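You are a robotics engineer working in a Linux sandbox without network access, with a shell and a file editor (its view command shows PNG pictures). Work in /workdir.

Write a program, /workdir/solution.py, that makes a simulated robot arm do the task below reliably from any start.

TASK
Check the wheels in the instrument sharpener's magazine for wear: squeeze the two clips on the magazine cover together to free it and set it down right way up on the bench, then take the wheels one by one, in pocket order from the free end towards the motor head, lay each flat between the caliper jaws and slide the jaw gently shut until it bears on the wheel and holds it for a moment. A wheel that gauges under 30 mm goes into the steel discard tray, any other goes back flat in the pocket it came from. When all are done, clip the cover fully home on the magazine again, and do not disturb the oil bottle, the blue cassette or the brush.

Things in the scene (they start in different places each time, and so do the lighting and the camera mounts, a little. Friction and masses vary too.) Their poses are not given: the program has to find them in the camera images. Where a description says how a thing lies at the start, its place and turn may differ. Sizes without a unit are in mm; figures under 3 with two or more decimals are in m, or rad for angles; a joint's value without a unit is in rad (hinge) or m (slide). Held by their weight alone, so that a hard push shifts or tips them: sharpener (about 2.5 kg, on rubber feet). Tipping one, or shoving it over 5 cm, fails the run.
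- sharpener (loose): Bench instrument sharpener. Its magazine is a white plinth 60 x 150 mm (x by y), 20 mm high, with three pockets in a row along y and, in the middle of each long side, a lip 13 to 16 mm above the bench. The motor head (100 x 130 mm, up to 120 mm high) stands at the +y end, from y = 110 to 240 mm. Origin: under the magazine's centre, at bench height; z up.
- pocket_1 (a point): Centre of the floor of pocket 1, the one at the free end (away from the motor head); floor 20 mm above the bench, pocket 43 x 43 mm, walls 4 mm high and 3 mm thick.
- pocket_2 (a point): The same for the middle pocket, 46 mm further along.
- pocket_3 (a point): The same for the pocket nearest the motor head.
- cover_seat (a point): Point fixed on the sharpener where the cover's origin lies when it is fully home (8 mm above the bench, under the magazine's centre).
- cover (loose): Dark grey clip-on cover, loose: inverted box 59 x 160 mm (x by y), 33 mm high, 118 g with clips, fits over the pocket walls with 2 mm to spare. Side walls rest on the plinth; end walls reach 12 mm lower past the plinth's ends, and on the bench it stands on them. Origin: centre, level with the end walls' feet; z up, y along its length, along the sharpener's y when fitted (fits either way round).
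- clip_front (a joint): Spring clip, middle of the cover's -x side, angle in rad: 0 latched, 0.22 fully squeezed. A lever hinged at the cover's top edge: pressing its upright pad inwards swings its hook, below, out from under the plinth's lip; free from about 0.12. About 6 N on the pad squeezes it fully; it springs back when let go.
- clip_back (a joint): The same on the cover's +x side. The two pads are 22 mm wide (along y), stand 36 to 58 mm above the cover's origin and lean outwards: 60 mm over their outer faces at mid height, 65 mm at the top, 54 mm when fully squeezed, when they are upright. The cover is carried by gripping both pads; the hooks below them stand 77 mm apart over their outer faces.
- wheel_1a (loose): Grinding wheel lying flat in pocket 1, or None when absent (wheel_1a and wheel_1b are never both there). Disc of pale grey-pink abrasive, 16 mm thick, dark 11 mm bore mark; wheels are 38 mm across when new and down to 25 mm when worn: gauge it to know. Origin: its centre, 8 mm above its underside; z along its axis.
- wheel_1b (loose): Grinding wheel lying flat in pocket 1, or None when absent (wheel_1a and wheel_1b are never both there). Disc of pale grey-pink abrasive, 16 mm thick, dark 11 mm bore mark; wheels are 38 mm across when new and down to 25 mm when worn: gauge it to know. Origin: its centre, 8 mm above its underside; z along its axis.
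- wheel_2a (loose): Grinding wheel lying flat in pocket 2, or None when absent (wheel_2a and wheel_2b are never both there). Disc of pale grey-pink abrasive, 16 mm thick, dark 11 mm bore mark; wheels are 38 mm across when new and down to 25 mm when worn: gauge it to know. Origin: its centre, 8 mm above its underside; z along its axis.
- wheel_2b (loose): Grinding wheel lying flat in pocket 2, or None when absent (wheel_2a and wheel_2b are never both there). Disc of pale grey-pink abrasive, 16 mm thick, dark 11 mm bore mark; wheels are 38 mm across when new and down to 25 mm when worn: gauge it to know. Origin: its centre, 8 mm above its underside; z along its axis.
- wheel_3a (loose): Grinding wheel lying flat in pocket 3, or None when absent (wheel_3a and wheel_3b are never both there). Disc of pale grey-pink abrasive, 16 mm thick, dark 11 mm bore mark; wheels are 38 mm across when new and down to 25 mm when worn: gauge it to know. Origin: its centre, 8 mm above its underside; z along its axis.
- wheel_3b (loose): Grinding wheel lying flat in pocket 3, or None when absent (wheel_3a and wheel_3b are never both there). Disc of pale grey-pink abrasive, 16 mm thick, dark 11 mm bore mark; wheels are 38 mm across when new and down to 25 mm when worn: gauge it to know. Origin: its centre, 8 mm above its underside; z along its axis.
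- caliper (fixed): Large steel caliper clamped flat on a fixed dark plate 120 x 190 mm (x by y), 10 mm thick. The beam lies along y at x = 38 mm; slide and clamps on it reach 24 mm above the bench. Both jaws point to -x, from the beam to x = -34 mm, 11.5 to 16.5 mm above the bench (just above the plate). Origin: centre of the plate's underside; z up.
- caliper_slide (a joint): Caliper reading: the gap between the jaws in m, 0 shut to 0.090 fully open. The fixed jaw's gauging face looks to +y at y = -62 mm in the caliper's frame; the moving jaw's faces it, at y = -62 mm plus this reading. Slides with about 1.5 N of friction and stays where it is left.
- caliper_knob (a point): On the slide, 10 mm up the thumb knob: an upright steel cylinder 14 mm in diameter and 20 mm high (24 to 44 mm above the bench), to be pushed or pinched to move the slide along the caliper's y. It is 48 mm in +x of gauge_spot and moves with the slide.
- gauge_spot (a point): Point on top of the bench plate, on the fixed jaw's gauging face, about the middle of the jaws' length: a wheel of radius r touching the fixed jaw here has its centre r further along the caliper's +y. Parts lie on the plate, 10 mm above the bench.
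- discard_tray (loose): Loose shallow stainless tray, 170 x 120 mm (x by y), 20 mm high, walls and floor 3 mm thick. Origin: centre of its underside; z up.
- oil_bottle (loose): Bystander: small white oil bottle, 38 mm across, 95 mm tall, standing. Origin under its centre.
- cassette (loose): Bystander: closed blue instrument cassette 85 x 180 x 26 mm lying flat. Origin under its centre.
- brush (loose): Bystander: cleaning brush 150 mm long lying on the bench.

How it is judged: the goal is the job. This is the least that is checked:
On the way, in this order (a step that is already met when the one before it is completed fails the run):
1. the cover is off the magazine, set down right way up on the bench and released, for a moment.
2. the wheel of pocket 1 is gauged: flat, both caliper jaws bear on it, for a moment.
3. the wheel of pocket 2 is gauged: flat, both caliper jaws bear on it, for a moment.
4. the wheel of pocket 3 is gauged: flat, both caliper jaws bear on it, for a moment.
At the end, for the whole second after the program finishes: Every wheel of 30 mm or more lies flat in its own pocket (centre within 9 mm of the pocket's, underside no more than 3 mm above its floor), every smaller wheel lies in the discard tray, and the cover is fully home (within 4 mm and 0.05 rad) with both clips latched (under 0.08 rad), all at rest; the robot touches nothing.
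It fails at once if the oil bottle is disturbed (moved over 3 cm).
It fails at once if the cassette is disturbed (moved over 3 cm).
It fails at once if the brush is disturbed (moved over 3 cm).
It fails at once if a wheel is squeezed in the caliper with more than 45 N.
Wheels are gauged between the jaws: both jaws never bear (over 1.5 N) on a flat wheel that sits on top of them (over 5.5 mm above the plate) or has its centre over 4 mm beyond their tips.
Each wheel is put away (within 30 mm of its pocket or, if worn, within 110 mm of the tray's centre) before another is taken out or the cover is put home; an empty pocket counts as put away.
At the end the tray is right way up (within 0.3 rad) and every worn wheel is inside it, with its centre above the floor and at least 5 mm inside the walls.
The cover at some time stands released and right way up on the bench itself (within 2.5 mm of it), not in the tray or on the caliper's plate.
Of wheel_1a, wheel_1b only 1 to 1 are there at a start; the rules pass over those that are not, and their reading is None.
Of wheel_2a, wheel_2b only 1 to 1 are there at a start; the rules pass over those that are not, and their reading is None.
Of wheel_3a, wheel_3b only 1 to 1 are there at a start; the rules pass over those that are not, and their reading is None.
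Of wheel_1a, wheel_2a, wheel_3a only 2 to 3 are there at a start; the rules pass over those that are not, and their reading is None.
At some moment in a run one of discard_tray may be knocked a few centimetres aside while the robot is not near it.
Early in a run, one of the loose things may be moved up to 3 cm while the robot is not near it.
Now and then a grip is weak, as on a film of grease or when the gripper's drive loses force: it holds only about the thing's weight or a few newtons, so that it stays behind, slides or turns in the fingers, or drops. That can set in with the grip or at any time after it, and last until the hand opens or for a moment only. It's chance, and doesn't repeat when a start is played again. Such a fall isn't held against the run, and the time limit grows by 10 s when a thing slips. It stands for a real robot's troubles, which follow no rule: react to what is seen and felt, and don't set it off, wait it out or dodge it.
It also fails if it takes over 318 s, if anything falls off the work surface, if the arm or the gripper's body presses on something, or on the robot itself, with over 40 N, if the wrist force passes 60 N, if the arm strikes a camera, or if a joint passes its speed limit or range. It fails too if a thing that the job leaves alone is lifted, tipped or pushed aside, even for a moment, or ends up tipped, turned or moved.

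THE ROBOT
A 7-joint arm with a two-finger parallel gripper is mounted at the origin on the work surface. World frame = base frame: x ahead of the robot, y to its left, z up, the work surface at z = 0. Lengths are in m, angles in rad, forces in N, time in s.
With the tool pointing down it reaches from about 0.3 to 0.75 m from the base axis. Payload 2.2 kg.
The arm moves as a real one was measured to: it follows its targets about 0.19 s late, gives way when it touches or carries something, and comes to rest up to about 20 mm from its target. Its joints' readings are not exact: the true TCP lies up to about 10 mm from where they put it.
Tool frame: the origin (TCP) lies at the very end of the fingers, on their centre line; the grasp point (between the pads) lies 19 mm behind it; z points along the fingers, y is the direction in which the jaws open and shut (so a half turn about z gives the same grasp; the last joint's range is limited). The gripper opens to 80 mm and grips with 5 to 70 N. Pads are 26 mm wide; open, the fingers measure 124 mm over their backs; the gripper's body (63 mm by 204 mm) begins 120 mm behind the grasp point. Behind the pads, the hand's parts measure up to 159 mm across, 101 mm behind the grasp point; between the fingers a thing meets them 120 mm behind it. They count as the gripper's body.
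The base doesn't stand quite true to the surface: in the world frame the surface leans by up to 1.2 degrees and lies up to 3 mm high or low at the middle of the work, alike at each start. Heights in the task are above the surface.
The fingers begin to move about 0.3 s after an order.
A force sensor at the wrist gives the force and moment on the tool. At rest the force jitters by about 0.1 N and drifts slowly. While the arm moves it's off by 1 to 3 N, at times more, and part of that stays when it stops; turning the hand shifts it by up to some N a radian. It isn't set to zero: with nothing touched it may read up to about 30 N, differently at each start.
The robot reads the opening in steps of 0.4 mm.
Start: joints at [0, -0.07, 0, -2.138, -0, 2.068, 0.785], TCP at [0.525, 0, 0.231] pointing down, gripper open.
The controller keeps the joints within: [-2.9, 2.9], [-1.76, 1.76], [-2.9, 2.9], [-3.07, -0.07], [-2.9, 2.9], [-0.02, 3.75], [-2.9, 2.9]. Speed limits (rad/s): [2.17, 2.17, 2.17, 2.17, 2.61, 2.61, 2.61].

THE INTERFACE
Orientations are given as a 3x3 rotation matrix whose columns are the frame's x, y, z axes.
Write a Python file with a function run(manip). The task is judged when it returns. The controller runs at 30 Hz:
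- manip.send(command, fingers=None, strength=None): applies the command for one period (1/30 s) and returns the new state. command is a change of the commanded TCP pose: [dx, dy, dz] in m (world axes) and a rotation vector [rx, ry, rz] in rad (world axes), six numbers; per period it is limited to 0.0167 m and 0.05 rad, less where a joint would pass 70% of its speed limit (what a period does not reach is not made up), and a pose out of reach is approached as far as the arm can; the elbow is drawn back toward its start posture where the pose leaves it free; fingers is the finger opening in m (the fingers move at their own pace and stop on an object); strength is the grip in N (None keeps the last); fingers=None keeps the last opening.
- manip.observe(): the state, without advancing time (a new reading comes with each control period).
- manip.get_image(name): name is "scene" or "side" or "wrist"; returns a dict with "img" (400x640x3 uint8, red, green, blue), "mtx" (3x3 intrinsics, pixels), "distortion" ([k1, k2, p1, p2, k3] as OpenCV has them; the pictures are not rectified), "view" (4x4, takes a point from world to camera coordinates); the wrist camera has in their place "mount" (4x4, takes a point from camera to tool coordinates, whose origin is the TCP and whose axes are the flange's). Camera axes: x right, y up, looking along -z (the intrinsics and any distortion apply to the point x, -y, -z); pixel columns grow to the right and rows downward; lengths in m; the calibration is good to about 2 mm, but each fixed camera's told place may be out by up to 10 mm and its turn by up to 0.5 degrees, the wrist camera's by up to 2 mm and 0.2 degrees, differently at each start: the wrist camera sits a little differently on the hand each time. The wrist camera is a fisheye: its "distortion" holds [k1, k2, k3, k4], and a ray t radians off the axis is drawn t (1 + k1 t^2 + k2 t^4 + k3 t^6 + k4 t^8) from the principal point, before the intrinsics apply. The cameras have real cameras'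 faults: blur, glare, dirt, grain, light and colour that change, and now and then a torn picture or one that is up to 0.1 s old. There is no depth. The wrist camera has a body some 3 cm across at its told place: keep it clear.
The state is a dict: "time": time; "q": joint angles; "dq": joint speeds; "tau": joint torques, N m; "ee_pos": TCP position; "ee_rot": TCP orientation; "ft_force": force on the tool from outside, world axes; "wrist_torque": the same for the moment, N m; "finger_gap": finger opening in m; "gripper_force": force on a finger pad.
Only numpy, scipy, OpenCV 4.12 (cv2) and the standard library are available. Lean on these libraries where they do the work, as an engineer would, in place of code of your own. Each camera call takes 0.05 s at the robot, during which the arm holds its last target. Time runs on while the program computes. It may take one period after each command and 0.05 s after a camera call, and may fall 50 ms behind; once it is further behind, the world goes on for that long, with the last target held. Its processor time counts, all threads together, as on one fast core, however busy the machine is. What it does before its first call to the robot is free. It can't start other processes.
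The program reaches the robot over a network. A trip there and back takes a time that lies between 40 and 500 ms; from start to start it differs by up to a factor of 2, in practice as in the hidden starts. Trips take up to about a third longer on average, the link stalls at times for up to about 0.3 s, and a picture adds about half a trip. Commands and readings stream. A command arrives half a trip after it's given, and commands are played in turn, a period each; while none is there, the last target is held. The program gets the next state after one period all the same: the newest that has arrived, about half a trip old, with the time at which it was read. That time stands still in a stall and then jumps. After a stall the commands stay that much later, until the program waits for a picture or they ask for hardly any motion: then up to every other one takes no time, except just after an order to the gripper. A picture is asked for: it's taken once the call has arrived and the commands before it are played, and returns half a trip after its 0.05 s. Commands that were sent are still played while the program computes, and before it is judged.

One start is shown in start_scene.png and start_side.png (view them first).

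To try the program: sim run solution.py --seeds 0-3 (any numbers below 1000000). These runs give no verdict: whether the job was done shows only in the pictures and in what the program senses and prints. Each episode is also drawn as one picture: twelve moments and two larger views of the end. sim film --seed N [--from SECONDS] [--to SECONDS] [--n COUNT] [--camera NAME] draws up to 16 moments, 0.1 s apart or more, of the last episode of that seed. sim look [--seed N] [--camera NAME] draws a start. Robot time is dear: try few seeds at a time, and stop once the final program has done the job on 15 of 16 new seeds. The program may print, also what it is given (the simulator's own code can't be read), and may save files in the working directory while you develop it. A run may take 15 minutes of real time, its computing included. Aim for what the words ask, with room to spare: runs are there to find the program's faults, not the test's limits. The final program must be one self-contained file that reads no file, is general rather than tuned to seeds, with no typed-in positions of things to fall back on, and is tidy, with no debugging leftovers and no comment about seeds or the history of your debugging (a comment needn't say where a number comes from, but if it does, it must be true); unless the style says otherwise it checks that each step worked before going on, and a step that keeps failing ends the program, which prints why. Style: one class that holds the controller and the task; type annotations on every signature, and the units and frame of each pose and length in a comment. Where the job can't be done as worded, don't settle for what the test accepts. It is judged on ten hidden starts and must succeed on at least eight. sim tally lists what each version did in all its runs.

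View /workdir/start_scene.png

View /workdir/start_side.png

```bash
cd /workdir; ls -la; sim --help; sim run --help; sim look --help; sim film --help; nproc; free -g; python3 -c "import numpy, scipy, cv2; print(numpy.__version__, scipy.__version__, cv2.__version__)"; python3 --version
```

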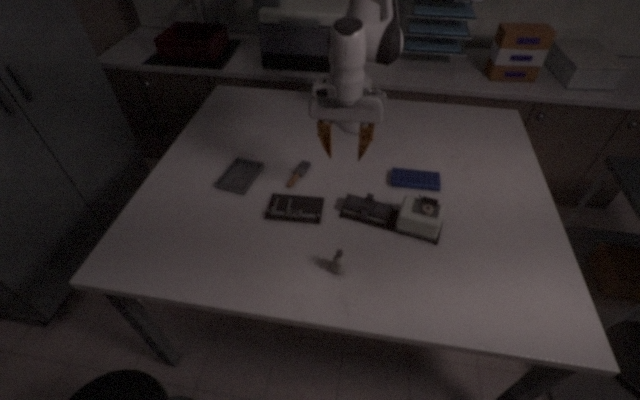

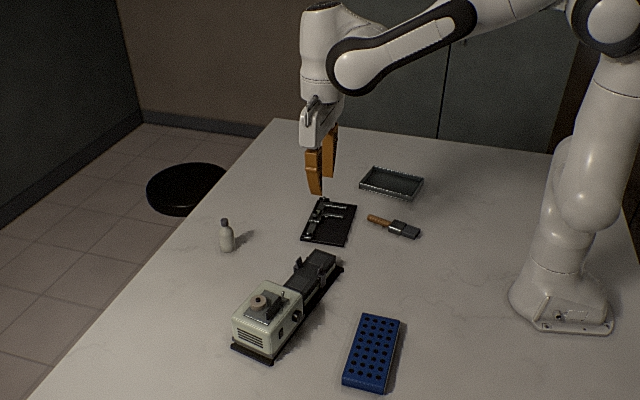

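```text
total 776
drwxr-xr-x  3 agent agent   4096 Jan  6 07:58 .
drwxr-xr-x 23 root  root    4096 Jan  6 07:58 ..
drwxr-xr-x  2 agent agent   4096 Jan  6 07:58 pics
-rw-r--r--  1 agent agent 341963 Jan  1  1970 start_scene.png
-rw-r--r--  1 agent agent 436265 Jan  1  1970 start_side.png
usage: sim [-h] {run,look,film,tally} ...

positional arguments:
  {run,look,film,tally}

options:
  -h, --help            show this help message and exit
usage: sim run [-h] [--seeds SEEDS] [--film] program

positional arguments:
  program

options:
  -h, --help     show this help message and exit
  --seeds SEEDS
  --film
usage: sim look [-h] [--seed SEED] [--camera CAMERA]

options:
  -h, --help       show this help message and exit
  --seed SEED
  --camera CAMERA
usage: sim film [-h] [--seed SEED] [--from START] [--to STOP] [--n N]
                [--camera CAMERA]

options:
  -h, --help       show this help message and exit
  --seed SEED
  --from START
  --to STOP
  --n N
  --camera CAMERA
4
               total        used        free      shared  buff/cache   available
Mem:               7           0           7           0           0           7
Swap:              0           0           0
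2.3.5 1.16.1 4.12.0
Python 3.13.15
```

```bash
cd /workdir; ls pics; for s in 0 1 2 3 4 5; do for c in scene side wrist; do sim look --seed $s --camera $c; done; done; ls pics; sim tally
```

```text
picture: /workdir/pics/look_1.png
picture: /workdir/pics/look_2.png
picture: /workdir/pics/look_3.png
picture: /workdir/pics/look_4.png
picture: /workdir/pics/look_5.png
picture: /workdir/pics/look_6.png
picture: /workdir/pics/look_7.png
picture: /workdir/pics/look_8.png
picture: /workdir/pics/look_9.png
picture: /workdir/pics/look_10.png
picture: /workdir/pics/look_11.png
picture: /workdir/pics/look_12.png
picture: /workdir/pics/look_13.png
picture: /workdir/pics/look_14.png
picture: /workdir/pics/look_15.png
picture: /workdir/pics/look_16.png
picture: /workdir/pics/look_17.png
picture: /workdir/pics/look_18.png
look_1.png
look_10.png
look_11.png
look_12.png
look_13.png
look_14.png
look_15.png
look_16.png
look_17.png
look_18.png
look_2.png
look_3.png
look_4.png
look_5.png
look_6.png
look_7.png
look_8.png
look_9.png
no runs yet
```

```bash
cd /workdir; mkdir -p dev; python3 -c "
import cv2, numpy as np
ims=[cv2.imread(f'pics/look_{i}.png') for i in range(1,19)]
print([i.shape for i in ims])
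cv2.imwrite('dev/m1.png',np.vstack([np.hstack(ims[3*k:3*k+3]) for k in range(3)]))
cv2.imwrite('dev/m2.png',np.vstack([np.hstack(ims[3*k:3*k+3]) for k in range(3,6)]))
"
```

View /workdir/dev/m1.png

View /workdir/dev/m2.png

```text
[(400, 640, 3), (400, 640, 3), (400, 640, 3), (400, 640, 3), (400, 640, 3), (400, 640, 3), (400, 640, 3), (400, 640, 3), (400, 640, 3), (400, 640, 3), (400, 640, 3), (400, 640, 3), (400, 640, 3), (400, 640, 3), (400, 640, 3), (400, 640, 3), (400, 640, 3), (400, 640, 3)]
```

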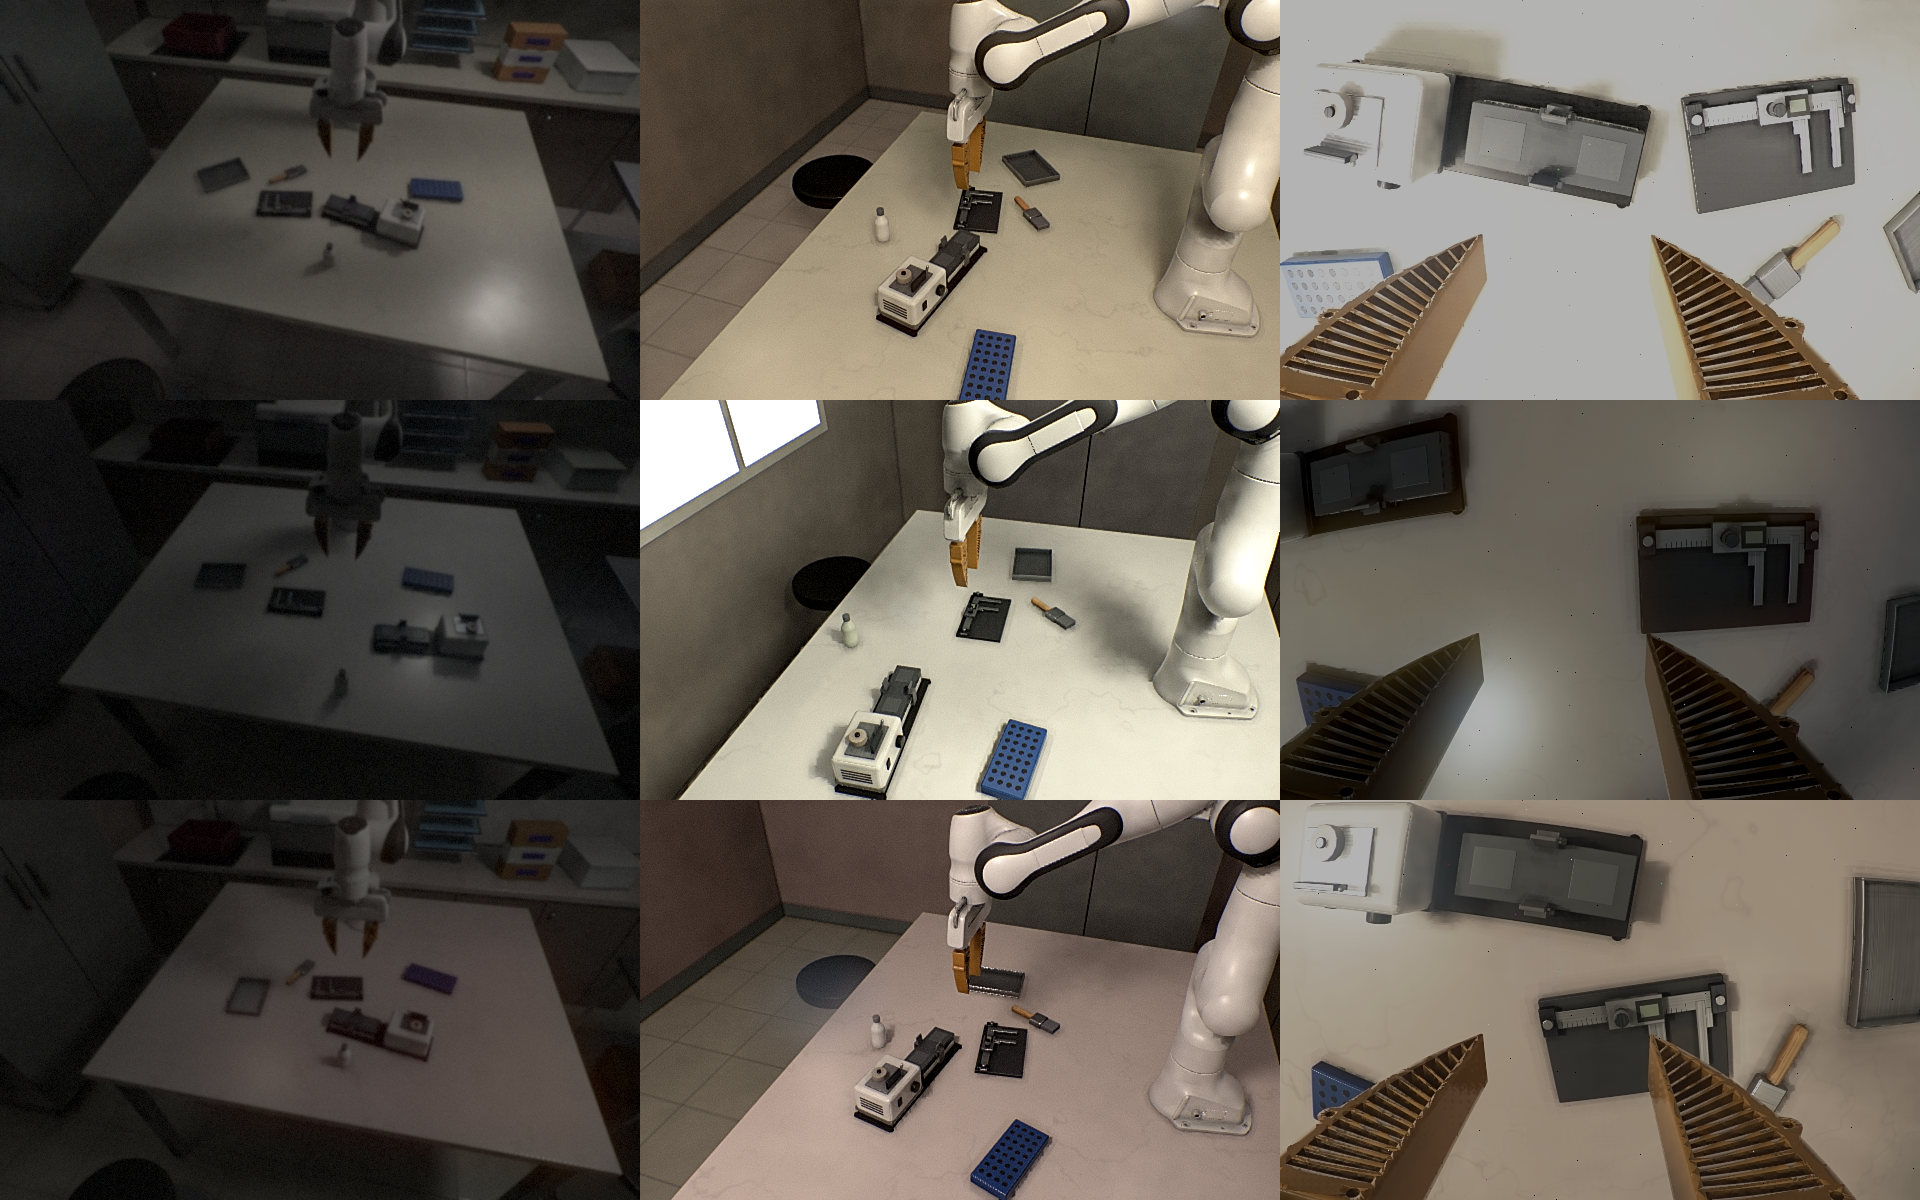

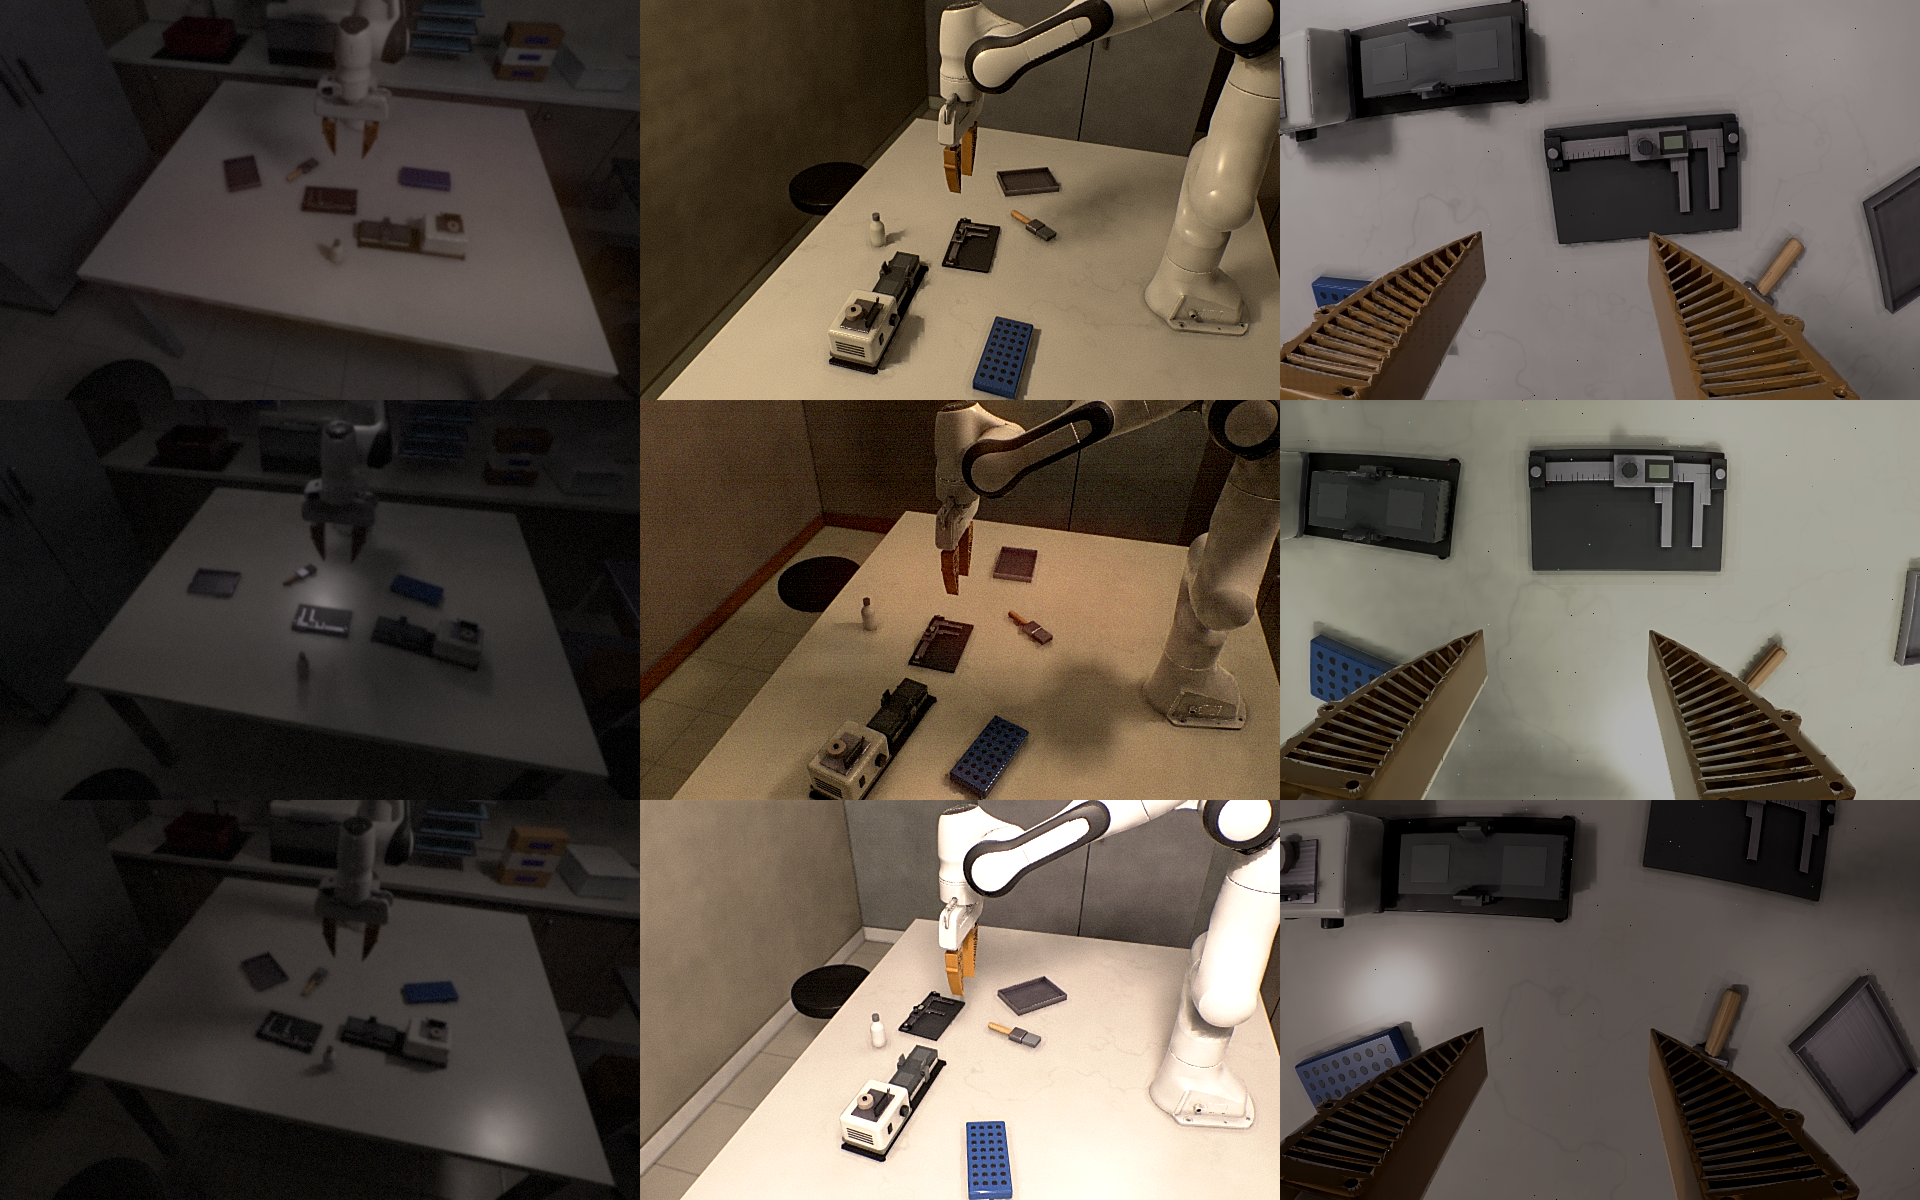

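```bash
cd /workdir; for s in $(seq 6 21); do sim look --seed $s --camera side; done >/dev/null; python3 -c "
import cv2, numpy as np
ims=[cv2.imread(f'pics/look_{i}.png') for i in range(19,35)]
cv2.imwrite('dev/m1.png',cv2.resize(np.vstack([np.hstack(ims[4*k:4*k+4]) for k in range(4)]),None,fx=0.78,fy=0.78,interpolation=cv2.INTER_AREA))
"
cat > dev/probe1.py <<'E'
import numpy as np, pickle, time
from scipy.spatial.transform import Rotation as Rot
def run(manip):
    s=manip.observe()
    np.set_printoptions(precision=4,suppress=True)
    print(s)
    out=[];log=[]
    cp=np.array(s['ee_pos']);cR=np.array(s['ee_rot'])
    R0=np.diag([1.,-1,-1])
    def step(d,**k):
        s=manip.send(d,**k); log.append((dict(s),cp.copy(),cR.copy())); return s
    def move(p,yaw,T=1.5,wait=1.0):
        nonlocal cp,cR
        R=Rot.from_euler('z',yaw).as_matrix()@R0
        n=int(T*30);dp=np.array(p)-cp;dr=Rot.from_matrix(R@cR.T).as_rotvec();u0=0
        for i in range(1,n+1):
            t=i/n;u=t**3*(10-15*t+6*t*t)
            cp=cp+dp*(u-u0);cR=Rot.from_rotvec(dr*(u-u0)).as_matrix()@cR
            step(np.r_[dp,dr]*(u-u0));u0=u
        for i in range(int(wait*30)): s=step(np.zeros(6))
        print(round(s['time'],2),p,yaw,'err',(s['ee_pos']-cp)*1000,Rot.from_matrix(s['ee_rot']@cR.T).as_rotvec(),s['ft_force'])
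    def snap(names=('wrist',)):
        for n in names:
            t=manip.observe()['time'];im=manip.get_image(n);s=manip.observe();out.append((n,im,dict(s)))
            print('img',n,t,s['time'])
    snap(('wrist','side','scene'))
    for n,im,_ in out: print(n,{k:v for k,v in im.items() if k!='img'})
    move([0.48,0,0.36],0);snap()
    move([0.48,0.18,0.25],0);snap()
    move([0.48,0.18,0.15],0);snap()
    move([0.52,0.10,0.15],np.pi/2,2.5);snap()
    move([0.52,0.10,0.15],-np.pi/2,4);snap()
    move([0.48,-0.12,0.15],0,2.5);snap()
    move([0.48,-0.12,0.08],0);snap()
    move([0.38,-0.3,0.2],0);snap()
    for g in (0.04,0.0,0.08):
        for i in range(45): step(np.zeros(6),fingers=g,strength=20)
        snap(('wrist','side'))
    pickle.dump((out,log),open('dev/probe1.pkl','wb'))
E
time sim run dev/probe1.py --seeds 0
```

View /workdir/dev/m1.png

```text
seed 0: ran (33.02 s)
  peaks (forces smoothed over 0.04 s; joint_speed as a share of its limit): {'wrist_N': 2.55, 'joint_speed': 0.7}
  printed:
    {'time': 0.0, 'q': array([-0.    , -0.0667,  0.    , -2.1376, -0.    ,  2.0681,  0.785 ]), 'dq': array([-0.0028, -0.0014, -0.002 , -0.0003,  0.0013,  0.0048,  0.0005]), 'tau': array([ -0.2552, -28.2724,  -0.2405,  22.9367,   0.5627,   2.483 ,
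            -0.0324]), 'ee_pos': array([0.5249, 0.    , 0.2295]), 'ee_rot': array([[ 1.    , -0.    , -0.0028],
           [-0.    , -1.    , -0.    ],
           [-0.0028,  0.    , -1.    ]]), 'ft_force': array([  8.6219,  16.723 , -28.0206]), 'wrist_torque': array([ 0.2786, -0.2215, -0.0482]), 'gripper_force': 0.0, 'finger_gap': 0.080496}
    img wrist 0.0 0.125
    img side 0.125 0.275
    img scene 0.275 0.4333
    wrist {'mtx': array([[419.3,   0. , 319.5],
           [  0. , 419. , 199.5],
           [  0. ,   0. ,   1. ]]), 'distortion': array([-0.012,  0.   ,  0.   ,  0.   ]), 'mount': array([[ 0.0004,  0.9629,  0.2699,  0.0801],
           [ 1.    , -0.0007,  0.0007,  0.0158],
           [ 0.0008,  0.2699, -0.9629, -0.1846],
           [ 0.    ,  0.    ,  0.    ,  1.    ]])}
    side {'mtx': array([[507.    ,   0.    , 324.6111],
           [  0.    , 507.    , 216.1667],
           [  0.    ,   0.    ,   1.    ]]), 'distortion': array([-0.0055,  0.    ,  0.    ,  0.    ,  0.    ]), 'view': array([[-0.9521, -0.3054,  0.0185,  0.5046],
           [ 0.1995, -0.5741,  0.7941, -0.1888],
           [-0.2319,  0.7597,  0.6075, -1.1636],
           [ 0.    ,  0.    ,  0.    ,  1.    ]])}
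    scene {'mtx': array([[358.1667,   0.    , 320.3333],
           [  0.    , 358.    , 199.8333],
           [  0.    ,   0.    ,   1.    ]]), 'distortion': array([-0.028 ,  0.0185,  0.    ,  0.    ,  0.    ]), 'view': array([[-0.2007,  0.9795,  0.0167,  0.1632],
           [-0.7109, -0.1574,  0.6855,  0.3373],
           [ 0.6741,  0.1257,  0.7279, -1.6074],
           [ 0.    ,  0.    ,  0.    ,  1.    ]])}
    2.93 [0.48, 0, 0.36] 0 err [ 5.1322  0.0012 -5.4914] [-0.     -0.0155  0.    ] [  8.5252  16.9119 -28.6374]
    img wrist 2.9333 3.1
    5.6 [0.48, 0.18, 0.25] 0 err [-3.0732 -3.6064 -0.2416] [-0.0101  0.0135  0.0212] [  8.0832  16.3589 -28.3769]
    img wrist 5.6 5.7583
    8.26 [0.48, 0.18, 0.15] 0 err [-2.8918 -0.144   0.4484] [0.0034 0.0189 0.017 ] [  9.0099  16.8283 -28.0908]
    img wrist 8.2583 8.4167
    11.92 [0.52, 0.1, 0.15] 1.5707963267948966 err [-7.7512  1.1633 -1.1989] [ 0.0031  0.0093 -0.0135] [  1.3635  11.9379 -28.3587]
    img wrist 11.9167 12.0833
    17.08 [0.52, 0.1, 0.15] -1.5707963267948966 err [ -4.9202   0.0955 -13.3385] [-0.019   0.0025 -0.581 ] [ 11.8296   6.4402 -28.3387]
    img wrist 17.0833 17.25
    20.75 [0.48, -0.12, 0.15] 0 err [-112.1026  242.1955   32.3864] [-0.0817 -0.1098 -1.2111] [ 13.7389  11.9015 -28.123 ]
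    img wrist 20.75 20.9083
    23.41 [0.48, -0.12, 0.08] 0 err [-123.281   241.6548   40.4897] [-0.1249 -0.1159 -1.2039] [ 13.3784  11.8792 -28.3393]
    img wrist 23.4083 23.575
    26.07 [0.38, -0.3, 0.2] 0 err [-139.6118  308.2872   56.1703] [-0.1303 -0.1517 -1.2598] [ 13.6832  11.5294 -28.4511]
    img wrist 26.075 26.2417
    img wrist 27.7417 27.9
    img side 27.9 28.0583
    img wrist 29.5583 29.725
    img side 29.725 29.875
    img wrist 31.375 31.5333
    img side 31.5333 31.6917
seed 0 drawn, picture: /workdir/pics/film_1_0.png
1 run

real	0m25.438s
user	0m0.026s
sys	0m0.009s
```

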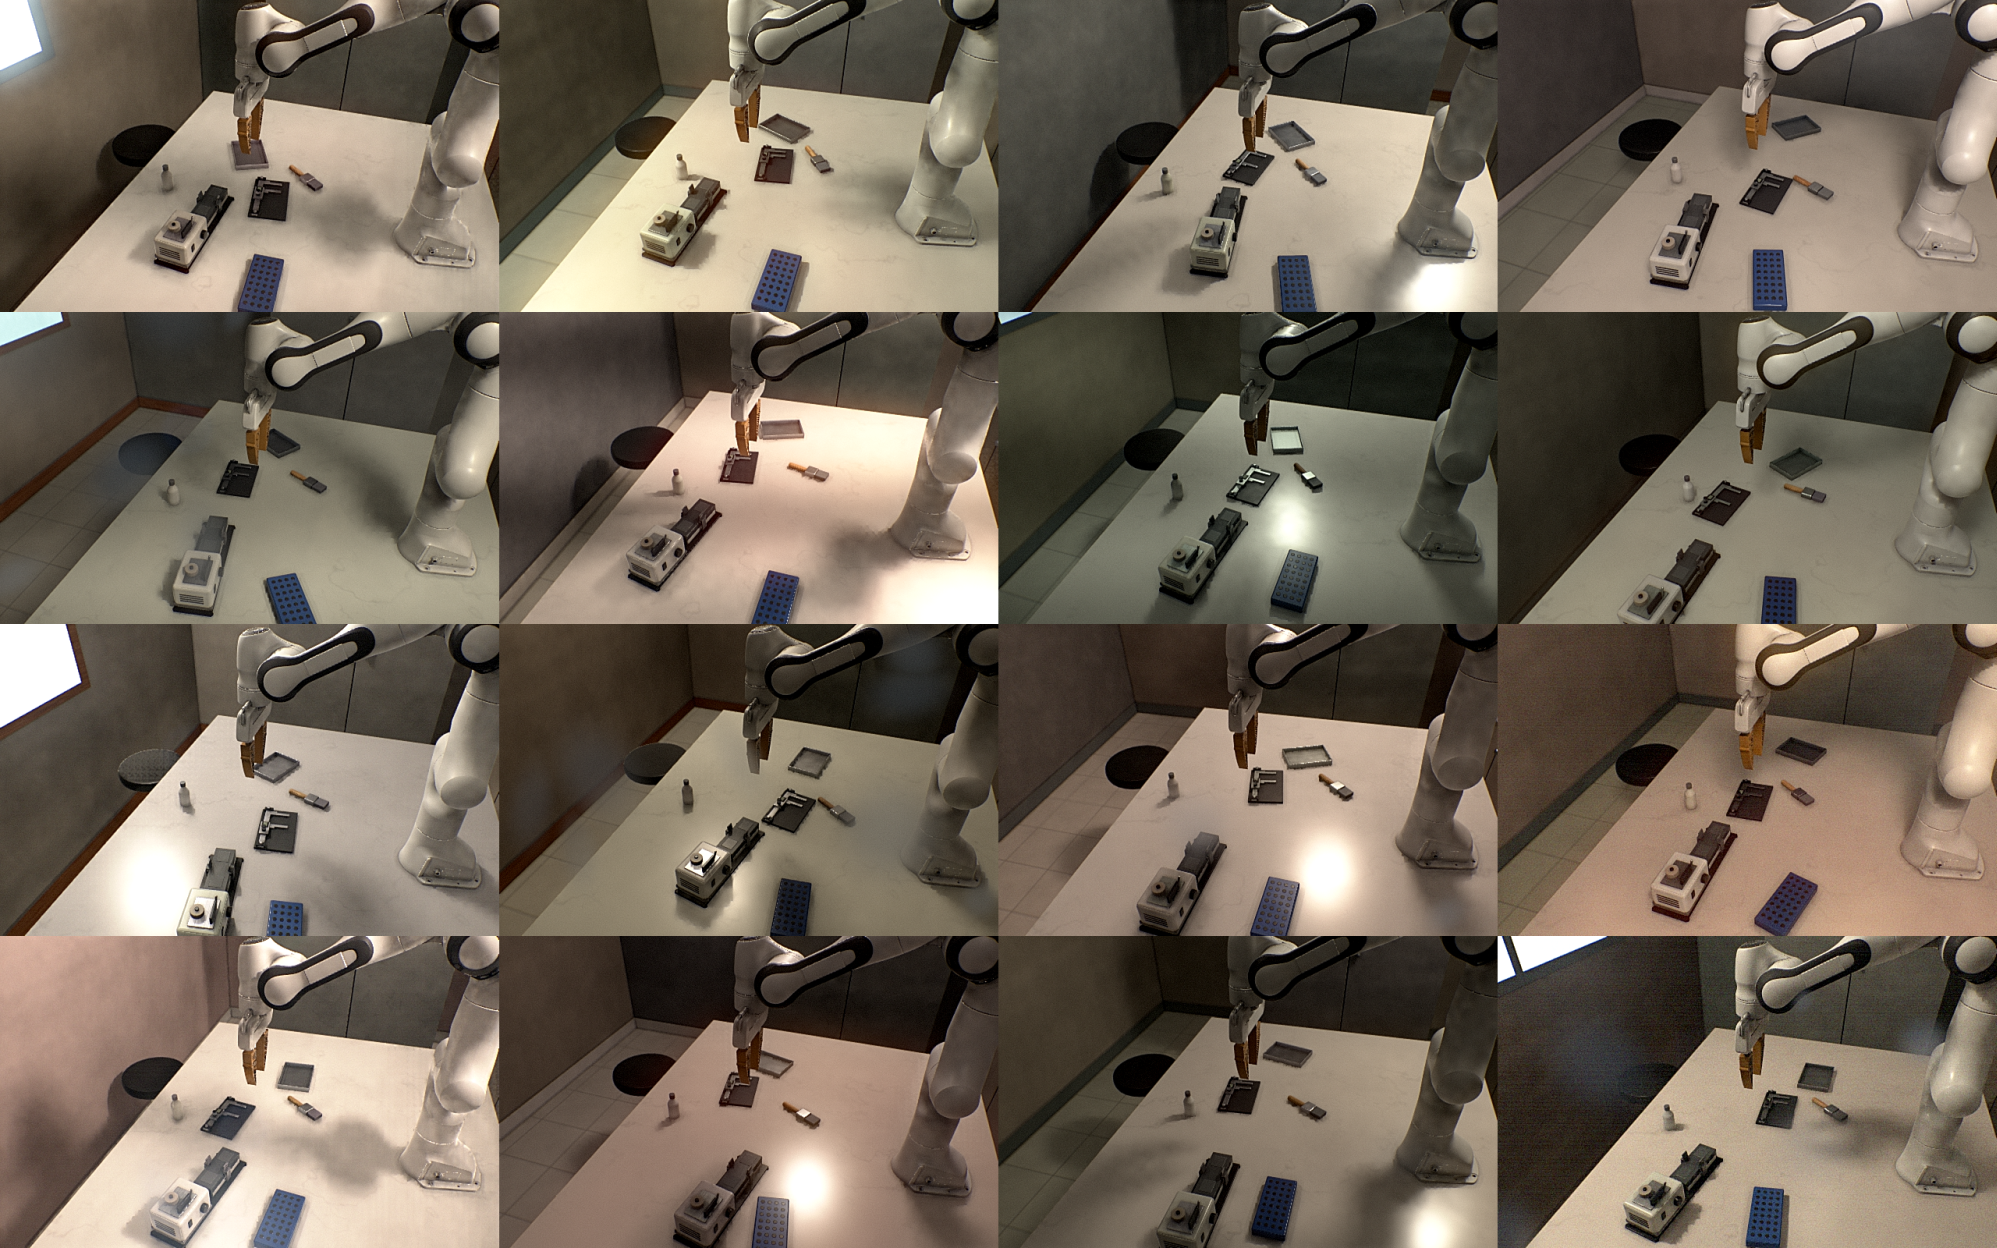

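```bash
cd /workdir; python3 -c "
import cv2, numpy as np, pickle
out,log=pickle.load(open('dev/probe1.pkl','rb'))
ims=[o[1]['img'][...,::-1] for o in out if o[0]=='wrist']
print(len(ims))
cv2.imwrite('dev/m1.png',np.vstack([np.hstack(ims[3*k:3*k+3]) for k in range(4)]))
np.set_printoptions(precision=4,suppress=True,linewidth=200)
for s,cp,cR in log[0:80:3]: print(round(s['time'],3),cp,s['ee_pos'],s['ft_force'])
for s,cp,cR in log[-135::3]: print(round(s['time'],3),s['finger_gap'],s['gripper_force'])
"
```

View /workdir/dev/m1.png

```text
12
0.467 [0.5249 0.     0.2295] [ 0.5249 -0.      0.2295] [  8.4682  16.7242 -27.9499]
0.567 [0.5246 0.     0.2303] [ 0.5249 -0.      0.2295] [  8.5416  16.3509 -28.1341]
0.667 [0.5236 0.     0.2333] [ 0.5249 -0.      0.2295] [  8.4467  16.8089 -27.9591]
0.767 [0.5215 0.     0.2395] [ 0.5249 -0.      0.2295] [  8.5117  16.6015 -28.1101]
0.867 [0.5182 0.     0.2489] [ 0.5249 -0.      0.2295] [  8.6043  16.6467 -28.2532]
0.967 [0.514  0.     0.2613] [ 0.525  -0.      0.2301] [  8.4854  16.3397 -28.6541]
1.067 [0.5089 0.     0.276 ] [ 0.5251 -0.      0.2336] [  8.8203  17.2612 -28.9356]
1.167 [0.5034 0.     0.292 ] [ 0.5227 -0.      0.2421] [  8.9186  16.8377 -29.3464]
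1.267 [0.4978 0.     0.3082] [0.5187 0.     0.2554] [  8.6471  16.9974 -28.9127]
1.367 [0.4926 0.     0.3235] [ 0.5135 -0.      0.272 ] [  8.4071  18.1972 -28.9026]
1.467 [0.488  0.     0.3368] [ 0.5077 -0.      0.2899] [  8.665   16.8512 -28.3258]
1.567 [0.4844 0.     0.3472] [ 0.5017 -0.      0.3073] [  7.9408  16.8767 -28.0355]
1.667 [0.4819 0.     0.3545] [ 0.4961 -0.      0.323 ] [  8.7191  16.7384 -27.8754]
1.767 [0.4805 0.     0.3585] [0.4915 0.     0.3359] [  8.2301  17.5137 -28.3097]
1.867 [0.48   0.     0.3599] [0.4882 0.     0.3455] [  8.5405  16.884  -27.6448]
1.967 [0.48 0.   0.36] [ 0.4862 -0.      0.3515] [  8.7223  16.77   -27.7541]
2.067 [0.48 0.   0.36] [0.4854 0.     0.3542] [  8.4776  16.684  -28.2903]
2.167 [0.48 0.   0.36] [0.4853 0.     0.3546] [  8.3086  16.9765 -28.6434]
2.267 [0.48 0.   0.36] [0.4852 0.     0.3545] [  8.3011  16.8327 -28.3637]
2.367 [0.48 0.   0.36] [0.4851 0.     0.3545] [  8.1102  17.1604 -28.669 ]
2.467 [0.48 0.   0.36] [0.4851 0.     0.3545] [  8.4841  17.1035 -28.5729]
2.567 [0.48 0.   0.36] [0.4851 0.     0.3545] [  8.4003  16.8341 -28.4753]
2.667 [0.48 0.   0.36] [ 0.4851 -0.      0.3545] [  8.3218  16.9687 -28.5533]
2.767 [0.48 0.   0.36] [ 0.4851 -0.      0.3545] [  8.4832  17.2251 -28.6061]
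2.867 [0.48 0.   0.36] [ 0.4851 -0.      0.3545] [  8.1659  16.9483 -28.4525]
3.133 [0.48 0.   0.36] [ 0.4851 -0.      0.3545] [  8.2628  17.1036 -28.7496]
3.233 [0.48   0.0011 0.3593] [ 0.4851 -0.      0.3545] [  8.331   16.8496 -28.9793]
26.275 0.080496 0.0
26.375 0.080496 0.0
26.475 0.080496 0.0
26.575 0.080496 0.0
26.675 0.077013 0.0
26.775 0.06811199999999999 0.0
26.875 0.05805 0.0
26.975 0.047987999999999996 0.0
27.075 0.041021999999999996 0.0
27.175 0.040248 0.0
27.275 0.039861 0.0
27.375 0.039861 0.0
27.475 0.039861 0.0
27.575 0.039861 0.0
27.675 0.039861 0.0
28.092 0.039861 0.0
28.192 0.039861 0.0
28.292 0.039861 0.0
28.392 0.039861 0.0
28.492 0.036765 0.0
28.592 0.027476999999999998 0.0
28.692 0.017802 0.0
28.792 0.0077399999999999995 0.0
28.892 0.001161 0.0
28.992 0.000387 0.0
29.092 0.000387 0.0
29.192 0.000387 0.0
29.292 0.000387 0.0
29.392 0.000387 0.0
29.492 0.000387 0.0
29.908 0.000387 0.0
30.008 0.000387 0.0
30.108 0.000387 0.0
30.15 0.000387 0.0
30.15 0.000387 0.0
30.408 0.012771 0.0
30.508 0.022833 0.0
30.608 0.032895 0.0
30.708 0.042956999999999995 0.0
30.808 0.052632 0.0
30.908 0.062694 0.0
31.008 0.072756 0.0
31.108 0.07894799999999999 0.0
31.208 0.079722 0.0
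31.308 0.080109 0.0
```

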